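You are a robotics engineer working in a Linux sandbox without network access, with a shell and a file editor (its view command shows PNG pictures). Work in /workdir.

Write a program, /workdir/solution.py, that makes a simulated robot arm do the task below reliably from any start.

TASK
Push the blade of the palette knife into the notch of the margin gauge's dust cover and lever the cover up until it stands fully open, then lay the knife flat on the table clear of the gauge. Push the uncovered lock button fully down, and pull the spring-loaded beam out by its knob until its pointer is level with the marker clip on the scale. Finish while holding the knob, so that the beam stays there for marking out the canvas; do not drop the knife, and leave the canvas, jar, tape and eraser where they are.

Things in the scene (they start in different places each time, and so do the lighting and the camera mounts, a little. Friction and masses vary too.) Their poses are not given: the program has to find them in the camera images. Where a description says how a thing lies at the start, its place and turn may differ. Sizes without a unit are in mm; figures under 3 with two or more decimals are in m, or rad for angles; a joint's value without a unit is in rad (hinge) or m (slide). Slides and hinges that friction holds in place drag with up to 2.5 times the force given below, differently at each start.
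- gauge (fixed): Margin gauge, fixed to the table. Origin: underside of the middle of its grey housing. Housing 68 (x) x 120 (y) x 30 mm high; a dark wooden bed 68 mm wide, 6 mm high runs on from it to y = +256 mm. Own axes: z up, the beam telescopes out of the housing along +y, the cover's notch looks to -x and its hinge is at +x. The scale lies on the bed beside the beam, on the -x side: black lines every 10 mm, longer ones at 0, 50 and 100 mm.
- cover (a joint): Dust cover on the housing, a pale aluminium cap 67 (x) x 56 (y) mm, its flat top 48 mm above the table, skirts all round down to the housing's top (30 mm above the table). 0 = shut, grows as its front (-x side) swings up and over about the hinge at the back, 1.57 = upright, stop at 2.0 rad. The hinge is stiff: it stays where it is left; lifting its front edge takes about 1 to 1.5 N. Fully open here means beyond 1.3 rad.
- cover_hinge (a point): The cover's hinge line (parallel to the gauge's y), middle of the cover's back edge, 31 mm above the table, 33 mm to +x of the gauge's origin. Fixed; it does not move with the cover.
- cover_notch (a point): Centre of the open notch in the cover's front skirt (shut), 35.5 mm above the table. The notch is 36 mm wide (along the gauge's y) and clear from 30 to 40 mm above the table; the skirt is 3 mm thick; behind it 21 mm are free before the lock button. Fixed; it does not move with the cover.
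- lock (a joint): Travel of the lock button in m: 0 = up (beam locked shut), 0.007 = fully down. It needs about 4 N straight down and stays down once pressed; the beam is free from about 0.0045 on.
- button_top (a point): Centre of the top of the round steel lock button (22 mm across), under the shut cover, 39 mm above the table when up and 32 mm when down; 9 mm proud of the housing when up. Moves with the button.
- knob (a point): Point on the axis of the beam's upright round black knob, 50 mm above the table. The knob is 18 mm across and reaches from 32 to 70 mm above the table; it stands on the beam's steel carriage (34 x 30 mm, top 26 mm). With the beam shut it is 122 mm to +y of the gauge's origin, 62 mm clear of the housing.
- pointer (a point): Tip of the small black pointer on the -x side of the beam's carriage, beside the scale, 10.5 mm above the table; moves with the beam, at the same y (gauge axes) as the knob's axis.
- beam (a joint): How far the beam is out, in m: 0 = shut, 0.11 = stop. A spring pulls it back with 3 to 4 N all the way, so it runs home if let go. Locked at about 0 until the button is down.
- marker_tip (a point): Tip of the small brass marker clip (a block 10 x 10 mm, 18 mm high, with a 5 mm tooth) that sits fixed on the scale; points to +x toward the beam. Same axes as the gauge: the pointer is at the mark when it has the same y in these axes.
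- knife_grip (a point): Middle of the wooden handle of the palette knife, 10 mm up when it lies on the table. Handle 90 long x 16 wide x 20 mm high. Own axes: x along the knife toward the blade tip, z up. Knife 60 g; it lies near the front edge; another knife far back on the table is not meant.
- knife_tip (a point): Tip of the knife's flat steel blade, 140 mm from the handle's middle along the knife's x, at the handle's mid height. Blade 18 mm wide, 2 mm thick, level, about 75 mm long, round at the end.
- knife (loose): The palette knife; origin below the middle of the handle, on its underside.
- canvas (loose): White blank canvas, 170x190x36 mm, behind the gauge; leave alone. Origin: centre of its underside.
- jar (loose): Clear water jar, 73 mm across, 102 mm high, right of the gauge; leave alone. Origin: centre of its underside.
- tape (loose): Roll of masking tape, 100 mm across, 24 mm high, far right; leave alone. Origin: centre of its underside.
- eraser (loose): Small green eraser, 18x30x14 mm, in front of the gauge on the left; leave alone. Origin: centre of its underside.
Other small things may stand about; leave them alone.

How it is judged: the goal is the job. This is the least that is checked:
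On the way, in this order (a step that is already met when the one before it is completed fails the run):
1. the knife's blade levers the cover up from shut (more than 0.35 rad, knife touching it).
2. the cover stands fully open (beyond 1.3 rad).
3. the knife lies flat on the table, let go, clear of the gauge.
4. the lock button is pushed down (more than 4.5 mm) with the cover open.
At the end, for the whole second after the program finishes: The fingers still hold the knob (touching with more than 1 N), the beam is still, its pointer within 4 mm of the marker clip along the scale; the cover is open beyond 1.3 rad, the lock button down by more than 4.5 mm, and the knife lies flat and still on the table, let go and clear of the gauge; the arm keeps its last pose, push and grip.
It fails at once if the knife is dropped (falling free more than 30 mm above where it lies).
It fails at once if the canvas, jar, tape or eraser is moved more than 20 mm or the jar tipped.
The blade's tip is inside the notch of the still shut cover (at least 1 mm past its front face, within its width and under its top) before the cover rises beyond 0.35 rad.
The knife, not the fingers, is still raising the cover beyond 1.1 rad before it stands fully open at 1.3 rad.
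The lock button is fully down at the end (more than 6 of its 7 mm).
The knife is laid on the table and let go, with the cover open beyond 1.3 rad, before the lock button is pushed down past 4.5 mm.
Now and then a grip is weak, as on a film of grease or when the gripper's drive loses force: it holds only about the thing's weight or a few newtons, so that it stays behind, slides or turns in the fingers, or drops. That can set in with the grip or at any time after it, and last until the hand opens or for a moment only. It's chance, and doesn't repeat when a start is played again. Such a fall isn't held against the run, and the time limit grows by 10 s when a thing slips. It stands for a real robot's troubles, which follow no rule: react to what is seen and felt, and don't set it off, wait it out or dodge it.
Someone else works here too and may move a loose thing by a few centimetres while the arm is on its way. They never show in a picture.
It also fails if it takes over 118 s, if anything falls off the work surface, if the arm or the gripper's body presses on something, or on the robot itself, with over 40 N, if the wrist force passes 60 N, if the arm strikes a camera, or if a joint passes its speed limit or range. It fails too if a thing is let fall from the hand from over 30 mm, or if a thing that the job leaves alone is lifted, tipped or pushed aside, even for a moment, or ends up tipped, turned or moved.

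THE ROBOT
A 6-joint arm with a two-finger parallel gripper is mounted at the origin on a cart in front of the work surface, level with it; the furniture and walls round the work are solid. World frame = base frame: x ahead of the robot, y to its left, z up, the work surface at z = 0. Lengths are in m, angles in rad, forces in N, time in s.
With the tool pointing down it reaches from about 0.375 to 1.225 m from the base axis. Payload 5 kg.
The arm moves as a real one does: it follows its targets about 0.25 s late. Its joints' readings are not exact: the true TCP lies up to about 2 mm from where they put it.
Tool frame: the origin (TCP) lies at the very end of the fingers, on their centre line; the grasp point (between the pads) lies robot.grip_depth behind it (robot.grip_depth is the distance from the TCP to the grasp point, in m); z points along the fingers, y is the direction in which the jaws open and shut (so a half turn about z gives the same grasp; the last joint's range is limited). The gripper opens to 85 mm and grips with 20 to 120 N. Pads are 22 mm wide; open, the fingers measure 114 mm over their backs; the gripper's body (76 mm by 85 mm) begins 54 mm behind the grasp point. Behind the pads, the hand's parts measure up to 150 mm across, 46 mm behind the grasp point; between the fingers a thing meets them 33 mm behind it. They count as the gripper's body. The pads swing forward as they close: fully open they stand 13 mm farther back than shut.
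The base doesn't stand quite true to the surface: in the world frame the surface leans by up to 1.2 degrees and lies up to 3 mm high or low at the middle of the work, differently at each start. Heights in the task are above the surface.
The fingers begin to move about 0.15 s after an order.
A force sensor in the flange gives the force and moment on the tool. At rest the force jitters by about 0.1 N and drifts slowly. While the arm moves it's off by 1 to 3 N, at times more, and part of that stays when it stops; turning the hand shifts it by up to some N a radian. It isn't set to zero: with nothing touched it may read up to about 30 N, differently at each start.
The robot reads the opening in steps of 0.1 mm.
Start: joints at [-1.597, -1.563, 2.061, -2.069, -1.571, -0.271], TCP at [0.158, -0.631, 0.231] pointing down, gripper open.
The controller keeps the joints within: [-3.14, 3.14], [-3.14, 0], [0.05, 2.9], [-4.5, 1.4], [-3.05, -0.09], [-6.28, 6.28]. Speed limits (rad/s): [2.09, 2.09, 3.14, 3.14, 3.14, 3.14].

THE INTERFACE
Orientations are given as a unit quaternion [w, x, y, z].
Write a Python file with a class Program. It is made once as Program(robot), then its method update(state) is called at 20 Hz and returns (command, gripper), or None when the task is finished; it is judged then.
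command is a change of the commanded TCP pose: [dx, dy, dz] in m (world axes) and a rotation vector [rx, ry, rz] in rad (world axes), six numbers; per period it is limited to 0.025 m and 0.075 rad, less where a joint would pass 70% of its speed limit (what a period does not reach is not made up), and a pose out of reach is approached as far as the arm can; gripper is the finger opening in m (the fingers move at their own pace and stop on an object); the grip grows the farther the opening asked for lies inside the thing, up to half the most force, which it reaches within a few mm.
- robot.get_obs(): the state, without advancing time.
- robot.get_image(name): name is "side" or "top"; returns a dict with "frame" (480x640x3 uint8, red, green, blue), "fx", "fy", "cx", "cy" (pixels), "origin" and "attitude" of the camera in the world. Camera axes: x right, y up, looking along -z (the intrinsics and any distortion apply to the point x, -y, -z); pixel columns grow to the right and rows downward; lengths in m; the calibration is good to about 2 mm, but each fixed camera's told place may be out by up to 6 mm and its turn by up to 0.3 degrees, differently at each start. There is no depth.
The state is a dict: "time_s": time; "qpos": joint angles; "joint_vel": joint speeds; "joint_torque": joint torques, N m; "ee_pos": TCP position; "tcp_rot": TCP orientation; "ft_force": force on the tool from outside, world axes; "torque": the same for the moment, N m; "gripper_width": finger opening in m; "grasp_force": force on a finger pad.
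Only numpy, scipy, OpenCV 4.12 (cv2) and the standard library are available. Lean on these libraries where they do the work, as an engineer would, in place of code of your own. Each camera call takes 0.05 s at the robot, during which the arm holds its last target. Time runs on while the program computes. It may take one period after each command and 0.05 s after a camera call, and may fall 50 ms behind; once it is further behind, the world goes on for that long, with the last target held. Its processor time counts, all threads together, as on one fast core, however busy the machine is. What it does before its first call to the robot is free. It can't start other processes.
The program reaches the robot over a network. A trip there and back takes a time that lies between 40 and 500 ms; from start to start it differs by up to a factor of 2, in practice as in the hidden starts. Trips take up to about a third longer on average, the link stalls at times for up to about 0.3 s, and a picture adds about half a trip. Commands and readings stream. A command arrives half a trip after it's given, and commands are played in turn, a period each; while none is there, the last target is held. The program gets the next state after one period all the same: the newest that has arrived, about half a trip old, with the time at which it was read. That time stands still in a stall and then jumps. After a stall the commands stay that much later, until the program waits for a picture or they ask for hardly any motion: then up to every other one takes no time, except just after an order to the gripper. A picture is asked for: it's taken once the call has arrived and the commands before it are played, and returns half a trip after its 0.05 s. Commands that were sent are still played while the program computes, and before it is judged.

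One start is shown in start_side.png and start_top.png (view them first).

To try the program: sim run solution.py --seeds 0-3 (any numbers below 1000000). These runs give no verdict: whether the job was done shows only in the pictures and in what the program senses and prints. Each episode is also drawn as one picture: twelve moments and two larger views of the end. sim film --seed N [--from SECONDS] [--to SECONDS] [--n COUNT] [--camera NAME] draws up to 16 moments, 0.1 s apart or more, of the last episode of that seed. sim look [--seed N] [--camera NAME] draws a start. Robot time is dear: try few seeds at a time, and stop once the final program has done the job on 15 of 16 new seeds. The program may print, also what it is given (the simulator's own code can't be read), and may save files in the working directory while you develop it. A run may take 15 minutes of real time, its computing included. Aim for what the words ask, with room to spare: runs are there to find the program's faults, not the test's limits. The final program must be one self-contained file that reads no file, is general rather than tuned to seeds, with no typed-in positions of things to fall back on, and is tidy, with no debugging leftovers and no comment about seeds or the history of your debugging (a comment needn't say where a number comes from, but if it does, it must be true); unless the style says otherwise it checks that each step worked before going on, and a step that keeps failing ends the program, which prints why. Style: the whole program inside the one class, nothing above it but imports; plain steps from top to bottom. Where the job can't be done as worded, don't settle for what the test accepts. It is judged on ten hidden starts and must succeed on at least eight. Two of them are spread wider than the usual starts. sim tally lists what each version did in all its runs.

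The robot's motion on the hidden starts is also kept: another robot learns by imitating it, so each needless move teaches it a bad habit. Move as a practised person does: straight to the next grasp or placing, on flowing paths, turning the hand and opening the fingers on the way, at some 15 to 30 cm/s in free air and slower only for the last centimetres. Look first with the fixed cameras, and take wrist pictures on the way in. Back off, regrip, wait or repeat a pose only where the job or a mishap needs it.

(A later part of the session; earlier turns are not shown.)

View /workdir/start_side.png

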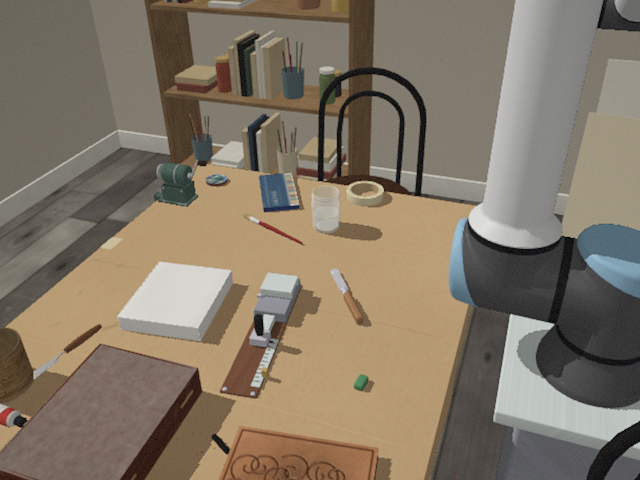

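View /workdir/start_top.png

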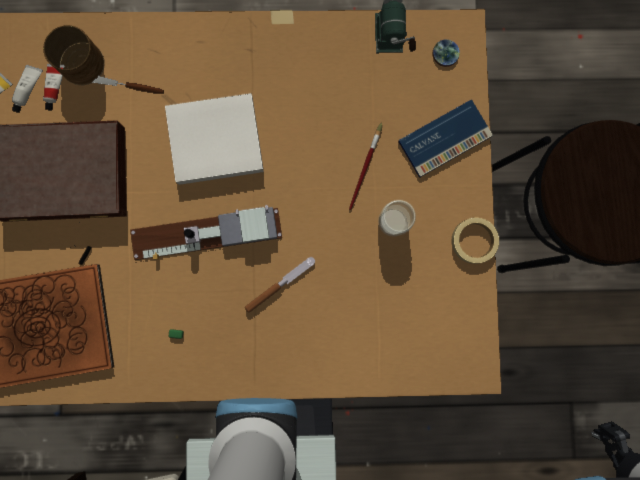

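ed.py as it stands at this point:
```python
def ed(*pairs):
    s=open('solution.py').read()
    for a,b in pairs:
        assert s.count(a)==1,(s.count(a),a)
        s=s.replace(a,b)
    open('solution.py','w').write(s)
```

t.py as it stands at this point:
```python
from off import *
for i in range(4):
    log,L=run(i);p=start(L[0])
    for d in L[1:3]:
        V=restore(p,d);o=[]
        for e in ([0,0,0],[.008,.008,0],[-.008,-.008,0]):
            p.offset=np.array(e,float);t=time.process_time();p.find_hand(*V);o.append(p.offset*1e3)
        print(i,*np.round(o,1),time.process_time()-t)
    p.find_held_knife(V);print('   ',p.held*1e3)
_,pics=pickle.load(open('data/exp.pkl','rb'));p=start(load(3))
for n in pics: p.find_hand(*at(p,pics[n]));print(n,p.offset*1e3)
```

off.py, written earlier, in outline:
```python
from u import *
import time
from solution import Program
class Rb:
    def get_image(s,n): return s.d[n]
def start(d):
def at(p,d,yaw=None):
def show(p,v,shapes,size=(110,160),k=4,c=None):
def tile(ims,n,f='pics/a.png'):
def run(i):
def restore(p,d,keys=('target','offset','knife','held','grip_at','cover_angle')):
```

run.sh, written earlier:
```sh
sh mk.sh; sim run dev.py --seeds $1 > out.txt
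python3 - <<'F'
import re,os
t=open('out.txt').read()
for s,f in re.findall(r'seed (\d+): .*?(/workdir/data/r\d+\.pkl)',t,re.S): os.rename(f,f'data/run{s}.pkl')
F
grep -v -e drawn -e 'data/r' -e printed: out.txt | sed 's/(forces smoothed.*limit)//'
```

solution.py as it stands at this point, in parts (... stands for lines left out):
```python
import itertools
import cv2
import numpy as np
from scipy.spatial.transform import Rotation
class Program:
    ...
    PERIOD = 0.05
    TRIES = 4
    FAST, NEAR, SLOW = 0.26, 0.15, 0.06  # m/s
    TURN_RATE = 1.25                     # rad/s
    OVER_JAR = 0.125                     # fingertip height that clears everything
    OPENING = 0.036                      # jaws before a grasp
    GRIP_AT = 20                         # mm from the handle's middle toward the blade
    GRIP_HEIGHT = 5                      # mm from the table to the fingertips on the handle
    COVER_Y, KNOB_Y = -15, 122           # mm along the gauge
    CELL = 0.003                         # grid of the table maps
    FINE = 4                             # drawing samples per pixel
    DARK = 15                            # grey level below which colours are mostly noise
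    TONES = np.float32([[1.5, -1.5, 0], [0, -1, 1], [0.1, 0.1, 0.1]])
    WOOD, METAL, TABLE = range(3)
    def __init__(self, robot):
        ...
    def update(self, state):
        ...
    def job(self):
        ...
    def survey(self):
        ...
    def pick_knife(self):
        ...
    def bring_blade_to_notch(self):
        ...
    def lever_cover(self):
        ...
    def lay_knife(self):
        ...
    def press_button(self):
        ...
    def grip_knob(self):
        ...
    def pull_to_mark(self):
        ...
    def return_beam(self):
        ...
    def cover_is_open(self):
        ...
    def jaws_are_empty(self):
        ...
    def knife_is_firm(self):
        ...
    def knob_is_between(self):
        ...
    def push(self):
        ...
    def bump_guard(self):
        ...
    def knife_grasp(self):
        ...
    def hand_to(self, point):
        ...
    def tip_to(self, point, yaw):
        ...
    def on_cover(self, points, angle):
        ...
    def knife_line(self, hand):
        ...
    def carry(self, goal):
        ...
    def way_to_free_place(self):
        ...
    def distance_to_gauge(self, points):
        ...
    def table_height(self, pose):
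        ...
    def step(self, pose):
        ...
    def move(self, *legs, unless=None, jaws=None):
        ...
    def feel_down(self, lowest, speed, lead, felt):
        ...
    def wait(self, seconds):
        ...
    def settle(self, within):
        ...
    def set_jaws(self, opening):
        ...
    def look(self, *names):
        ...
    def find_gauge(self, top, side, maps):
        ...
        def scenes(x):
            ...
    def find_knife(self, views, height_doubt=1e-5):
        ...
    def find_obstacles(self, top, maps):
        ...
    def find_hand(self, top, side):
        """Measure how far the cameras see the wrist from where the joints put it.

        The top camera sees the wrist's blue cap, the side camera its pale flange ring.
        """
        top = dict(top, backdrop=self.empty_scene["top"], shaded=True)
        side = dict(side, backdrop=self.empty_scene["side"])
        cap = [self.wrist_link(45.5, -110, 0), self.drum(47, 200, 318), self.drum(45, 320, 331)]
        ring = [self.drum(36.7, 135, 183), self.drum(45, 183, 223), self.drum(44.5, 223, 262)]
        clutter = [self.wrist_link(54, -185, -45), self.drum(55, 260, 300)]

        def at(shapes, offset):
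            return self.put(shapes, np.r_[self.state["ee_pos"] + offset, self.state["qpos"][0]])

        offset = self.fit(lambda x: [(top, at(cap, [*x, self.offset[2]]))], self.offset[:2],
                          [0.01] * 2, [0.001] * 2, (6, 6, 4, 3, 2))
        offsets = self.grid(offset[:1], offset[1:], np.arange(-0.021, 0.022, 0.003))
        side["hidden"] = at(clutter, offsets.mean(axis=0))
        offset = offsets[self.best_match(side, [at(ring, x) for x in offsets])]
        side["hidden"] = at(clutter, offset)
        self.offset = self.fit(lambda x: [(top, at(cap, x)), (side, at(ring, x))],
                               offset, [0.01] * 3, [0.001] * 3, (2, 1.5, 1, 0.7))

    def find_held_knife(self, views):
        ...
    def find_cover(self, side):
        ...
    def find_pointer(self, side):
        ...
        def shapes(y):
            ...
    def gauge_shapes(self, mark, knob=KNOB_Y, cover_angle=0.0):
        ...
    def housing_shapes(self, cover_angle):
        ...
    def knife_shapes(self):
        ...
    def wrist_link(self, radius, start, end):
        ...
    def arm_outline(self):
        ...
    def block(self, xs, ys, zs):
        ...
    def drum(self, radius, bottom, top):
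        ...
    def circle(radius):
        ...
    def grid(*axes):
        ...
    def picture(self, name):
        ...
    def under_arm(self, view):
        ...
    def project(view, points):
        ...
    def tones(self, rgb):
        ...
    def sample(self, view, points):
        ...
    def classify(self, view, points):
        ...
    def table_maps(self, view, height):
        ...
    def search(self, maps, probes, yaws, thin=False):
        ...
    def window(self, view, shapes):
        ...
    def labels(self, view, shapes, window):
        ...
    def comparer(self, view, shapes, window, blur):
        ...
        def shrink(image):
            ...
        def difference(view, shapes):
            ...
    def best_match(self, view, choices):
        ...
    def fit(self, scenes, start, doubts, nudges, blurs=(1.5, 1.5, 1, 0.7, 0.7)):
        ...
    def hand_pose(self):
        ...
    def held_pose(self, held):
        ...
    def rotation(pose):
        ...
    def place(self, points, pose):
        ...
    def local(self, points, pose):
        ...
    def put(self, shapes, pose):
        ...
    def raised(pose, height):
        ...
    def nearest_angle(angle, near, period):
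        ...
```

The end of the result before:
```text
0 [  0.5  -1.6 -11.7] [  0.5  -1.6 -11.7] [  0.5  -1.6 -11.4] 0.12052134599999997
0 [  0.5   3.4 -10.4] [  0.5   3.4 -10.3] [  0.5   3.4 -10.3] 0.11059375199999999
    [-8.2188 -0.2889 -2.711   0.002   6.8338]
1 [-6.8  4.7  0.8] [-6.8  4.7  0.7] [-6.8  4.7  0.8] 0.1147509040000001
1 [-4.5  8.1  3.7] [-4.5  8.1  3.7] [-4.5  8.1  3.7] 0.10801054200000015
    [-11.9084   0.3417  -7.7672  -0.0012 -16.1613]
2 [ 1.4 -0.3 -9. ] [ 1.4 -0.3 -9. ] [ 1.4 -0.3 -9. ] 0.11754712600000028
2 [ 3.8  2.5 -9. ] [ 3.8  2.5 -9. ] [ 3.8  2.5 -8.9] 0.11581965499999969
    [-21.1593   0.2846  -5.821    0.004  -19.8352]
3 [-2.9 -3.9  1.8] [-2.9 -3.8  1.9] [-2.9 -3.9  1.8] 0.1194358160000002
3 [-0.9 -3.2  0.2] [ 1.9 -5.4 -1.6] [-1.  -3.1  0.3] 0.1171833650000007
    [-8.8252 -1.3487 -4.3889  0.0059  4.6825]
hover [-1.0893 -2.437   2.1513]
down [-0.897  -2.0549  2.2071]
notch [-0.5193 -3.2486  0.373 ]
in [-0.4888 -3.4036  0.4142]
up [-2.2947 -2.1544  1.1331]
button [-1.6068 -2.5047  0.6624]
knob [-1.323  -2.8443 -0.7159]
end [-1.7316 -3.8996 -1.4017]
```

```bash
cd /workdir; python3 - <<'E'
from ed import ed
ed(("""        offset = self.fit(lambda x: [(top, at(cap, [*x, self.offset[2]]))], self.offset[:2],
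                          [0.01] * 2, [0.001] * 2, (6, 6, 4, 3, 2))
""","""        around = self.grid(range(-66, 67, 3), range(-66, 67, 3), [326])
        red, blue, _ = self.sample(top, at([around], 0)[0][None])[0].T
        on_cap = (red < -0.2) & (blue > 0)
        if on_cap.sum() < 300:
            raise RuntimeError("the wrist is not to be seen")
        offset = around[on_cap].mean(axis=0) / 1000
"""),("(2, 1.5, 1, 0.7))","(2, 2, 1.5, 1, 0.7))"))
E
OMP_NUM_THREADS=1 python3 t.py | cut -c1-50
cat > t2.py <<'E'
from off import *
ims=[]
for i in (0,2,3):
    log,L=run(i);p=start(L[0])
    V=restore(p,L[1]);p.find_hand(*V);p.find_knife(V[::-1])
    ims+=[show(p,V[1],p.put(p.knife_shapes(),p.knife),(120,80),5)]
    V=restore(p,L[2]);p.find_hand(*V);p.find_held_knife(V)
    ims+=[show(p,v,p.put(p.knife_shapes(),p.held_pose(p.held))+[p.place(p.grid([-11,11],[-14,14],[0,38]),p.hand_pose())+p.offset],(120,80),5,p.place([60,0,0],p.held_pose(p.held))) for v in V]
tile(ims,3)
E
OMP_NUM_THREADS=1 python3 t2.py
```

View /workdir/pics/a.png

```text
0 [ 1.1  5.3 30.3] [ 1.1  5.3 30.3] [ 1.1  5.3 30.
0 [ 2.7  1.  19.7] [ 2.7  1.  19.7] [ 2.7  1.  19.
    [-16.9178   1.1952 -21.5106   0.0005 112.0245]
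1 [-7.4  4.7 10.4] [-7.4  4.7 10.4] [-7.4  4.7 10.
1 [-4.7  8.2  5.9] [-4.7  8.2  5.9] [-4.7  8.2  5.
    [-11.703    0.2496  -9.8679  -0.0013 -15.7524]
2 [-2.2  1.6 26.8] [-2.2  1.6 26.8] [-2.2  1.6 26.
2 [ 2.2 -0.4 21.5] [ 2.2 -0.4 21.5] [ 2.2 -0.4 21.
    [-23.1433   3.431  -11.7549   0.0054 189.0294]
3 [-2.9 -3.7  2.4] [-2.9 -3.7  2.4] [-2.9 -3.7  2.
3 [-1.4 -2.7  1.5] [-1.4 -2.7  1.5] [-1.4 -2.7  1.
    [-8.5281 -1.8025 -5.6405  0.0066  4.8491]
hover [-1.1525 -2.2975  2.6093]
down [-0.9731 -1.9511  2.6679]
notch [-1.4786 -2.1879  1.8514]
in [-0.9765 -2.897   1.6954]
up [-2.3552 -2.2575  1.9399]
button [-1.7698 -2.5924  1.6579]
knob [-1.4164 -2.9169  0.1892]
end [-2.3502 -5.0694  2.858 ]
```

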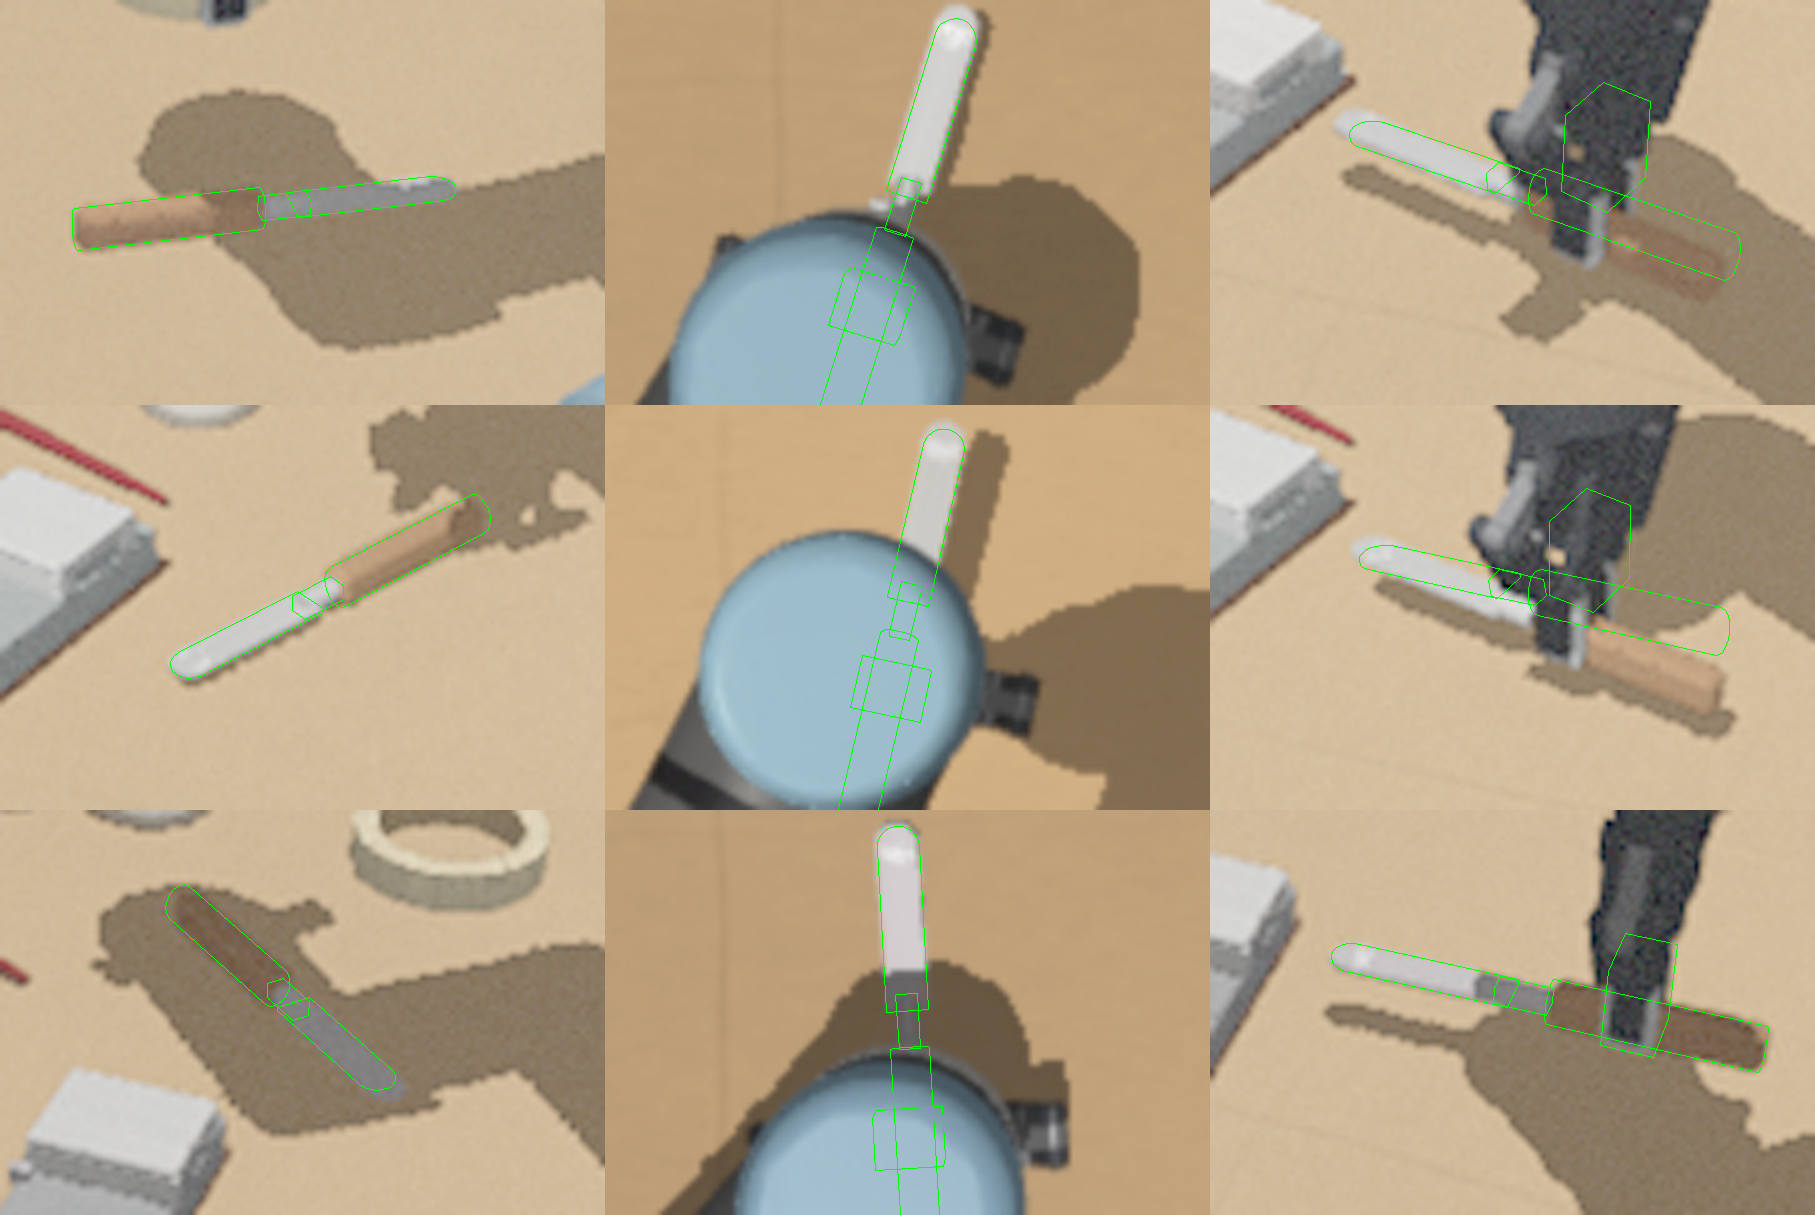

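```bash
cd /workdir; python3 - <<'E'
from ed import ed
ed(("""        around = self.grid(range(-66, 67, 3), range(-66, 67, 3), [326])
        red, blue, _ = self.sample(top, at([around], 0)[0][None])[0].T
""","""        around = self.grid(range(-66, 67, 3), range(-66, 67, 3), [326]) / 1000
        red, blue, _ = self.sample(top, self.state["ee_pos"] + around[None])[0].T
"""),("around[on_cap].mean(axis=0) / 1000","around[on_cap].mean(axis=0)"),
("(2, 2, 1.5, 1, 0.7))\n","""(2, 2, 1.5, 1, 0.7))
        if abs(self.gauge[2] - self.offset[2]) > 0.013:
            raise RuntimeError("the cameras and the joints disagree about the table's height")
"""),
("np.arange(-0.021, 0.022, 0.003))","self.gauge[2] + np.arange(-0.012, 0.013, 0.003))"))
E
OMP_NUM_THREADS=1 python3 t.py | cut -c1-50
```

```text
0 [ 0.4 -1.2 -8.6] [ 0.4 -1.2 -8.6] [ 0.4 -1.2 -8.
0 [ 0.6  3.4 -9.5] [ 0.6  3.4 -9.5] [ 0.6  3.4 -9.
    [-8.3519 -0.2742 -3.0189  0.0026 10.9136]
1 [-6.9  4.7  2.1] [-6.9  4.7  2.1] [-6.9  4.7  2.
1 [-4.5  8.1  3.9] [-4.5  8.1  3.9] [-4.5  8.1  3.
    [-11.935    0.3384  -7.9287  -0.0012 -15.9864]
2 [ 1.4 -0.2 -8.7] [ 1.4 -0.2 -8.7] [ 1.4 -0.2 -8.
2 [ 3.9  2.5 -8.9] [ 3.9  2.5 -8.9] [ 3.9  2.5 -8.
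    [-21.2165   0.2462  -5.7881   0.0037 -19.3904]
3 [-2.9 -3.8  2. ] [-2.9 -3.8  2. ] [-2.9 -3.8  2.
3 [-1.4 -2.8  0.8] [-1.4 -2.8  0.8] [-1.4 -2.8  0.
    [-8.5125 -1.7046 -4.9213  0.0063  4.7778]
hover [-1.0955 -2.419   2.24  ]
down [-0.8905 -2.0515  2.3515]
notch [-1.5375 -2.1568  1.4425]
in [-1.2264 -2.7028  0.9201]
up [-2.2491 -2.2324  1.4712]
button [-1.6401 -2.5391  0.9986]
knob [-1.325  -2.791  -0.4708]
end [-1.7177 -3.8551 -1.2699]
```

```bash
cd /workdir; python3 - <<'E'
from ed import ed
s=open('solution.py').read()
cut=lambda a,b:s[s.index(a):s.index(b)]
ed((cut("        offset = around[on_cap]","        if abs(self.gauge[2] - self.offset"),"""        x, y = self.fit(lambda xy: [(top, at(cap, [*xy, self.gauge[2]]))],
                        around[on_cap, :2].mean(axis=0), [0.01] * 2, [0.001] * 2)
        offsets = self.grid([x], [y], self.gauge[2] + np.arange(-0.012, 0.013, 0.002))
        side["hidden"] = at(clutter, offsets.mean(axis=0))
        z = offsets[self.best_match(side, [at(ring, offset) for offset in offsets]), 2]
        x, z = self.fit(lambda xz: [(side, at(ring, [xz[0], y, xz[1]]))], [x, z],
                        [0.01] * 2, [0.001] * 2, (3, 3, 2, 2, 1.5, 1.5, 1, 1, 0.7))
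        self.offset = np.array([x, y, z])
"""))
E
OMP_NUM_THREADS=1 python3 t.py | cut -c1-50; sh run.sh 4-11
```

```text
0 [  7.5  -1.3 -13.8] [  7.5  -1.3 -13.8] [  7.5  
0 [  5.3   3.3 -11.7] [  5.3   3.3 -11.7] [  5.3  
    [-12.3002  -1.5874  -1.2463   0.0065   7.9378]
1 [-1.3  4.7  0.1] [-1.3  4.7  0.1] [-1.3  4.7  0.
1 [-2.3  8.1  2.9] [-2.3  8.1  2.9] [-2.3  8.1  2.
    [-14.0207   0.9853  -6.9268  -0.0016 -16.3973]
2 [  6.8  -0.4 -10.4] [  6.8  -0.4 -10.4] [  6.8  
2 [ 6.   2.5 -9.6] [ 6.   2.5 -9.6] [ 6.   2.5 -9.
    [-22.9885  -0.2012  -4.9048   0.0024 -19.6168]
3 [-0.7 -4.7  0.8] [-0.7 -4.7  0.8] [-0.7 -4.7  0.
3 [-1.  -2.8  0.1] [-1.  -2.8  0.1] [-1.  -2.8  0.
    [-8.9685 -1.704  -4.165   0.0058  4.4591]
hover [-1.1816 -3.2067  0.3987]
down [-1.0366 -2.8959 -0.9119]
notch [-1.0621 -2.184   0.4292]
in [-0.7207 -2.7207 -0.0307]
up [-0.5356 -1.9189  0.6315]
button [-0.152  -2.5794  0.0239]
knob [ 0.3393 -2.9597 -0.9023]
end [ 0.5373 -4.1733 -2.6924]
seed 4: ran (34.25 s, 0.92 s of it while the program computed)
  peaks : {'wrist_N': 27.76, 'joint_speed': 0.35}
    0.0 pick_knife z 231.3 w 85.4 gf 0 g [620.0, -25.2, -1.6, -255.5, 8.7, -7.8] k [495.1, -182.2, 4.7, -2272.1]
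    8.6 bring_blade_to_notch z 15.4 w 13.9 gf 60 off [-3.1, 4.6, -4.7] k [495.9, -179.4, 4.7, -2256.7]
    11.6 lever_cover z 34.1 w 13.9 gf 60 off [-3.6, 2.6, -3.7] held [-17.7, 0.0, -8.4, 0.0, -5.6]
    15.8 lay_knife z 82.6 w 13.9 gf 60
    21.2 press_button z 15.5 w 31.0 gf 0 cover 1.76 held [-17.0, 0.0, -8.5, 0.0, -7.6]
    27.1 grip_knob z 33.7 w 0.0 gf 7 off [-3.6, 2.6, -3.3]
    30.0 pull_to_mark z 49.8 w 17.7 gf 9
      pointer 183.0 mark 184.8 F [-0.1  0.1 -0.9]
    Done: the pointer is seen 1.7 mm from the marker.
    32.6 end z 49.6 w 17.1 gf 25
seed 5: ran (32.42 s, 0.92 s of it while the program computed)
  peaks : {'wrist_N': 27.02, 'joint_speed': 0.37}
    0.0 pick_knife z 231.3 w 85.4 gf 0 g [520.8, 55.2, 0.9, -131.4, 2.1, 10.5] k [463.7, -230.3, -2.0, 461.1]
    7.7 bring_blade_to_notch z 6.0 w 14.2 gf 60 off [0.3, 3.0, -1.8] k [464.0, -229.2, -2.0, 452.9]
    10.7 lever_cover z 35.8 w 14.2 gf 59 off [0.2, 2.1, -0.7] held [-18.4, -0.0, -6.8, 0.0, -1.3]
    14.7 lay_knife z 81.5 w 14.2 gf 59
    19.9 press_button z 13.7 w 32.4 gf 0 cover 1.76 held [-18.4, -0.0, -6.8, 0.0, -1.3]
    25.7 grip_knob z 33.3 w 0.0 gf 6 off [0.2, 2.1, -0.4]
    28.4 pull_to_mark z 49.4 w 17.7 gf 10
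      pointer 184.1 mark 185.0 F [-0.5  0.2  0.3]
    Done: the pointer is seen 0.9 mm from the marker.
    30.9 end z 50.0 w 17.1 gf 29
seed 6: ran (31.81 s, 0.86 s of it while the program computed)
  peaks : {'wrist_N': 36.17, 'joint_speed': 0.38}
    0.0 pick_knife z 231.3 w 85.4 gf 0 g [686.1, 1.2, -0.9, -74.4, 6.7, 0.9] k [479.3, -202.4, 0.3, 452.5]
    7.5 bring_blade_to_notch z 9.0 w 14.3 gf 59 off [-2.1, -0.3, -2.7] k [479.5, -202.3, 0.3, 453.2]
    9.4 lever_cover z 32.8 w 14.3 gf 59 off [-0.7, -1.2, -3.5] held [-20.7, 0.0, -4.7, 0.0, 3.2]
    13.4 lay_knife z 80.7 w 14.3 gf 59
    18.8 press_button z 9.8 w 35.9 gf 0 cover 1.68 held [-21.7, 0.0, -4.8, 0.0, 2.0]
    25.1 grip_knob z 32.8 w 0.0 gf 7 off [-0.7, -1.2, -1.7]
    27.8 pull_to_mark z 48.9 w 17.7 gf 9
      pointer 196.1 mark 194.6 F [ 0.8 -0.3 -0.2]
    Done: the pointer is seen 1.4 mm from the marker.
    30.2 end z 49.2 w 17.1 gf 26
seed 7: ran (35.18 s, 0.9 s of it while the program computed)
  peaks : {'wrist_N': 46.52, 'joint_speed': 0.29}
    0.0 pick_knife z 231.3 w 85.4 gf 0 g [623.0, -12.0, 0.5, -164.6, -4.5, 11.6] k [379.4, -188.0, -5.1, -1744.3]
    8.4 bring_blade_to_notch z 3.0 w 14.5 gf 59 off [1.8, 1.6, -2.0] k [379.2, -188.8, -5.1, -1747.2]
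    11.2 lever_cover z 33.8 w 14.5 gf 58 off [0.8, 2.6, -1.6] held [-19.8, 0.0, -3.2, 0.0, 25.0]
    15.5 lay_knife z 80.5 w 14.5 gf 59
    21.1 press_button z 7.2 w 34.0 gf 0 cover 1.76 held [-20.0, 0.0, -2.9, 0.0, 27.8]
    27.7 grip_knob z 34.8 w 0.0 gf 6 off [0.8, 2.6, -2.3]
    30.5 pull_to_mark z 50.9 w 17.7 gf 10
      pointer 203.1 mark 202.7 F [ 0.3  0.4 -0.2]
    Done: the pointer is seen 0.4 mm from the marker.
    33.4 end z 51.8 w 17.1 gf 29
seed 8: ran (40.63 s, 0.87 s of it while the program computed)
  peaks : {'wrist_N': 38.34, 'joint_speed': 0.37}; upsets: ['knife was moved 16 mm at 3.9 s']
    0.0 pick_knife z 231.4 w 85.4 gf 0 g [565.4, -4.2, 5.9, 171.4, 7.7, -3.6] k [552.0, -297.3, 9.9, -2072.5]
    8.2 bring_blade_to_notch z 11.2 w 14.0 gf 61 off [-0.8, 1.2, 4.7] k [561.0, -284.7, 9.9, -2071.6]
    12.7 lever_cover z 34.1 w 14.0 gf 60 off [0.4, -0.5, 5.5] held [-31.8, 0.0, -8.0, 0.0, -4.1]
    16.9 lay_knife z 80.8 w 14.0 gf 60
    22.5 press_button z 11.5 w 32.3 gf 0 cover 1.76 held [-31.7, 0.0, -8.1, -0.0, -6.3]
    28.5 grip_knob z 31.2 w 0.0 gf 6 off [0.4, -0.5, 6.8]
    31.3 pull_to_mark z 47.2 w 17.7 gf 9
      pointer 198.8 mark 185.8 F [ 0.6  0.8 -0.3]
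    The knob is not held properly; gripping again.
    33.9 return_beam z 47.3 w 17.1 gf 26
    35.5 grip_knob z 47.2 w 34.0 gf 0 off [0.4, -0.5, 6.8]
    36.3 pull_to_mark z 47.2 w 17.7 gf 9
      pointer 184.6 mark 185.8 F [ 0.6 -0.2  0.5]
    Done: the pointer is seen 1.2 mm from the marker.
    39.0 end z 47.2 w 17.1 gf 26
seed 9: ran (31.02 s, 0.85 s of it while the program computed)
  peaks : {'wrist_N': 26.51, 'joint_speed': 0.36}; upsets: ['knife was moved 22 mm at 3.5 s']
    0.0 pick_knife z 231.3 w 85.4 gf 0 g [542.0, 15.5, -15.1, 165.7, 14.5, -5.5] k [487.1, -188.5, -15.4, -1205.1]
    7.4 bring_blade_to_notch z 6.3 w 14.5 gf 59 off [11.3, 2.3, -15.6] k [470.7, -201.2, -15.4, -1194.1]
    9.8 lever_cover z 31.8 w 14.5 gf 58 off [8.9, 4.1, -13.3] held [-21.9, 0.0, -3.7, 0.0, 0.7]
    13.9 lay_knife z 75.3 w 14.5 gf 59
    18.7 press_button z 7.6 w 32.7 gf 0 cover 1.76 held [-21.0, 0.0, -4.0, -0.0, -0.1]
    24.2 grip_knob z 30.5 w 0.0 gf 7 off [8.9, 4.1, -13.5]
    26.8 pull_to_mark z 46.6 w 17.7 gf 9
      pointer 205.2 mark 204.4 F [ 0.1 -0.5  0.2]
    Done: the pointer is seen 0.8 mm from the marker.
    29.4 end z 46.5 w 17.1 gf 25
seed 10: ran (41.14 s, 1.08 s of it while the program computed)
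  peaks : {'wrist_N': 39.22, 'joint_speed': 0.44}
    0.0 pick_knife z 231.3 w 85.4 gf 0 g [683.2, -49.9, -7.1, -212.2, 5.8, 0.3] k [488.2, -138.2, -3.7, 875.5]
    7.6 bring_blade_to_notch z 10.1 w 14.3 gf 59 off [1.8, 1.9, -7.7] k [488.0, -137.0, -3.7, 867.7]
    9.6 lever_cover z 32.6 w 14.3 gf 59 off [0.3, 5.9, -4.7] held [-20.1, 0.0, -7.2, 0.0, 17.6]
    13.5 lay_knife z 79.9 w 14.3 gf 59
    18.4 press_button z 11.0 w 35.9 gf 0 cover 1.76 held [-20.7, 0.0, -6.6, 0.0, 19.2]
    23.5 grip_knob z 32.0 w 0.0 gf 7 off [0.3, 5.9, -7.1]
    26.0 pull_to_mark z 48.2 w 17.7 gf 9
      pointer 218.7 mark 176.9 F [-0.1 -0.8 -0.2]
    The knob is not held properly; gripping again.
    28.5 return_beam z 48.4 w 17.1 gf 26
    29.9 grip_knob z 48.0 w 35.5 gf 0 off [0.3, 5.9, -7.1]
    30.6 pull_to_mark z 48.1 w 17.7 gf 9
      pointer 129.8 mark 176.9 F [-0.3  0.2 -0.3]
    The knob is not held properly; gripping again.
    32.8 return_beam z 48.3 w 17.1 gf 26
    34.2 grip_knob z 48.0 w 30.4 gf 0 off [0.3, 5.9, -7.1]
    The knob is not held properly; gripping again.
    34.4 return_beam z 48.0 w 36.1 gf 0
    35.3 grip_knob z 48.1 w 35.6 gf 0 off [0.3, 5.9, -7.1]
    36.1 pull_to_mark z 48.1 w 17.7 gf 9
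      pointer 218.6 mark 176.9 F [-0.5 -0.5 -0.5]
    The knob is not held properly; gripping again.
    38.2 return_beam z 48.3 w 17.1 gf 26
    Stopped: the beam could not be held at the mark.
    39.6 end z 48.0 w 31.5 gf 0
seed 11: ran (34.43 s, 1.03 s of it while the program computed)
  peaks : {'wrist_N': 43.47, 'joint_speed': 0.25}
    0.0 pick_knife z 231.4 w 85.4 gf 0 g [567.8, -26.1, 1.7, -283.9, 2.6, -8.8] k [519.5, -242.7, 5.2, -1331.3]
    7.4 bring_blade_to_notch z 8.0 w 14.0 gf 60 off [-7.0, 1.9, 3.2] k [520.0, -240.8, 5.2, -1325.6]
    11.0 lever_cover z 32.0 w 14.0 gf 60 off [-8.0, 0.5, 5.2] held [-4.7, 0.0, -9.0, 0.0, -5.8]
    14.9 lay_knife z 77.0 w 14.0 gf 60
    20.9 press_button z 4.7 w 35.9 gf 0 cover 1.76 held [-4.7, 0.0, -8.6, 0.0, -7.7]
    26.4 grip_knob z 28.3 w 0.0 gf 7 off [-8.0, 0.5, 5.4]
    28.9 pull_to_mark z 44.4 w 17.7 gf 9
      pointer 201.5 mark 203.9 F [ 0.8 -0.1  0.1]
      pointer 203.4 mark 203.9 F [-0.5 -0.6 -0. ]
    Done: the pointer is seen 0.5 mm from the marker.
    32.9 end z 44.2 w 17.1 gf 25
8 run
```

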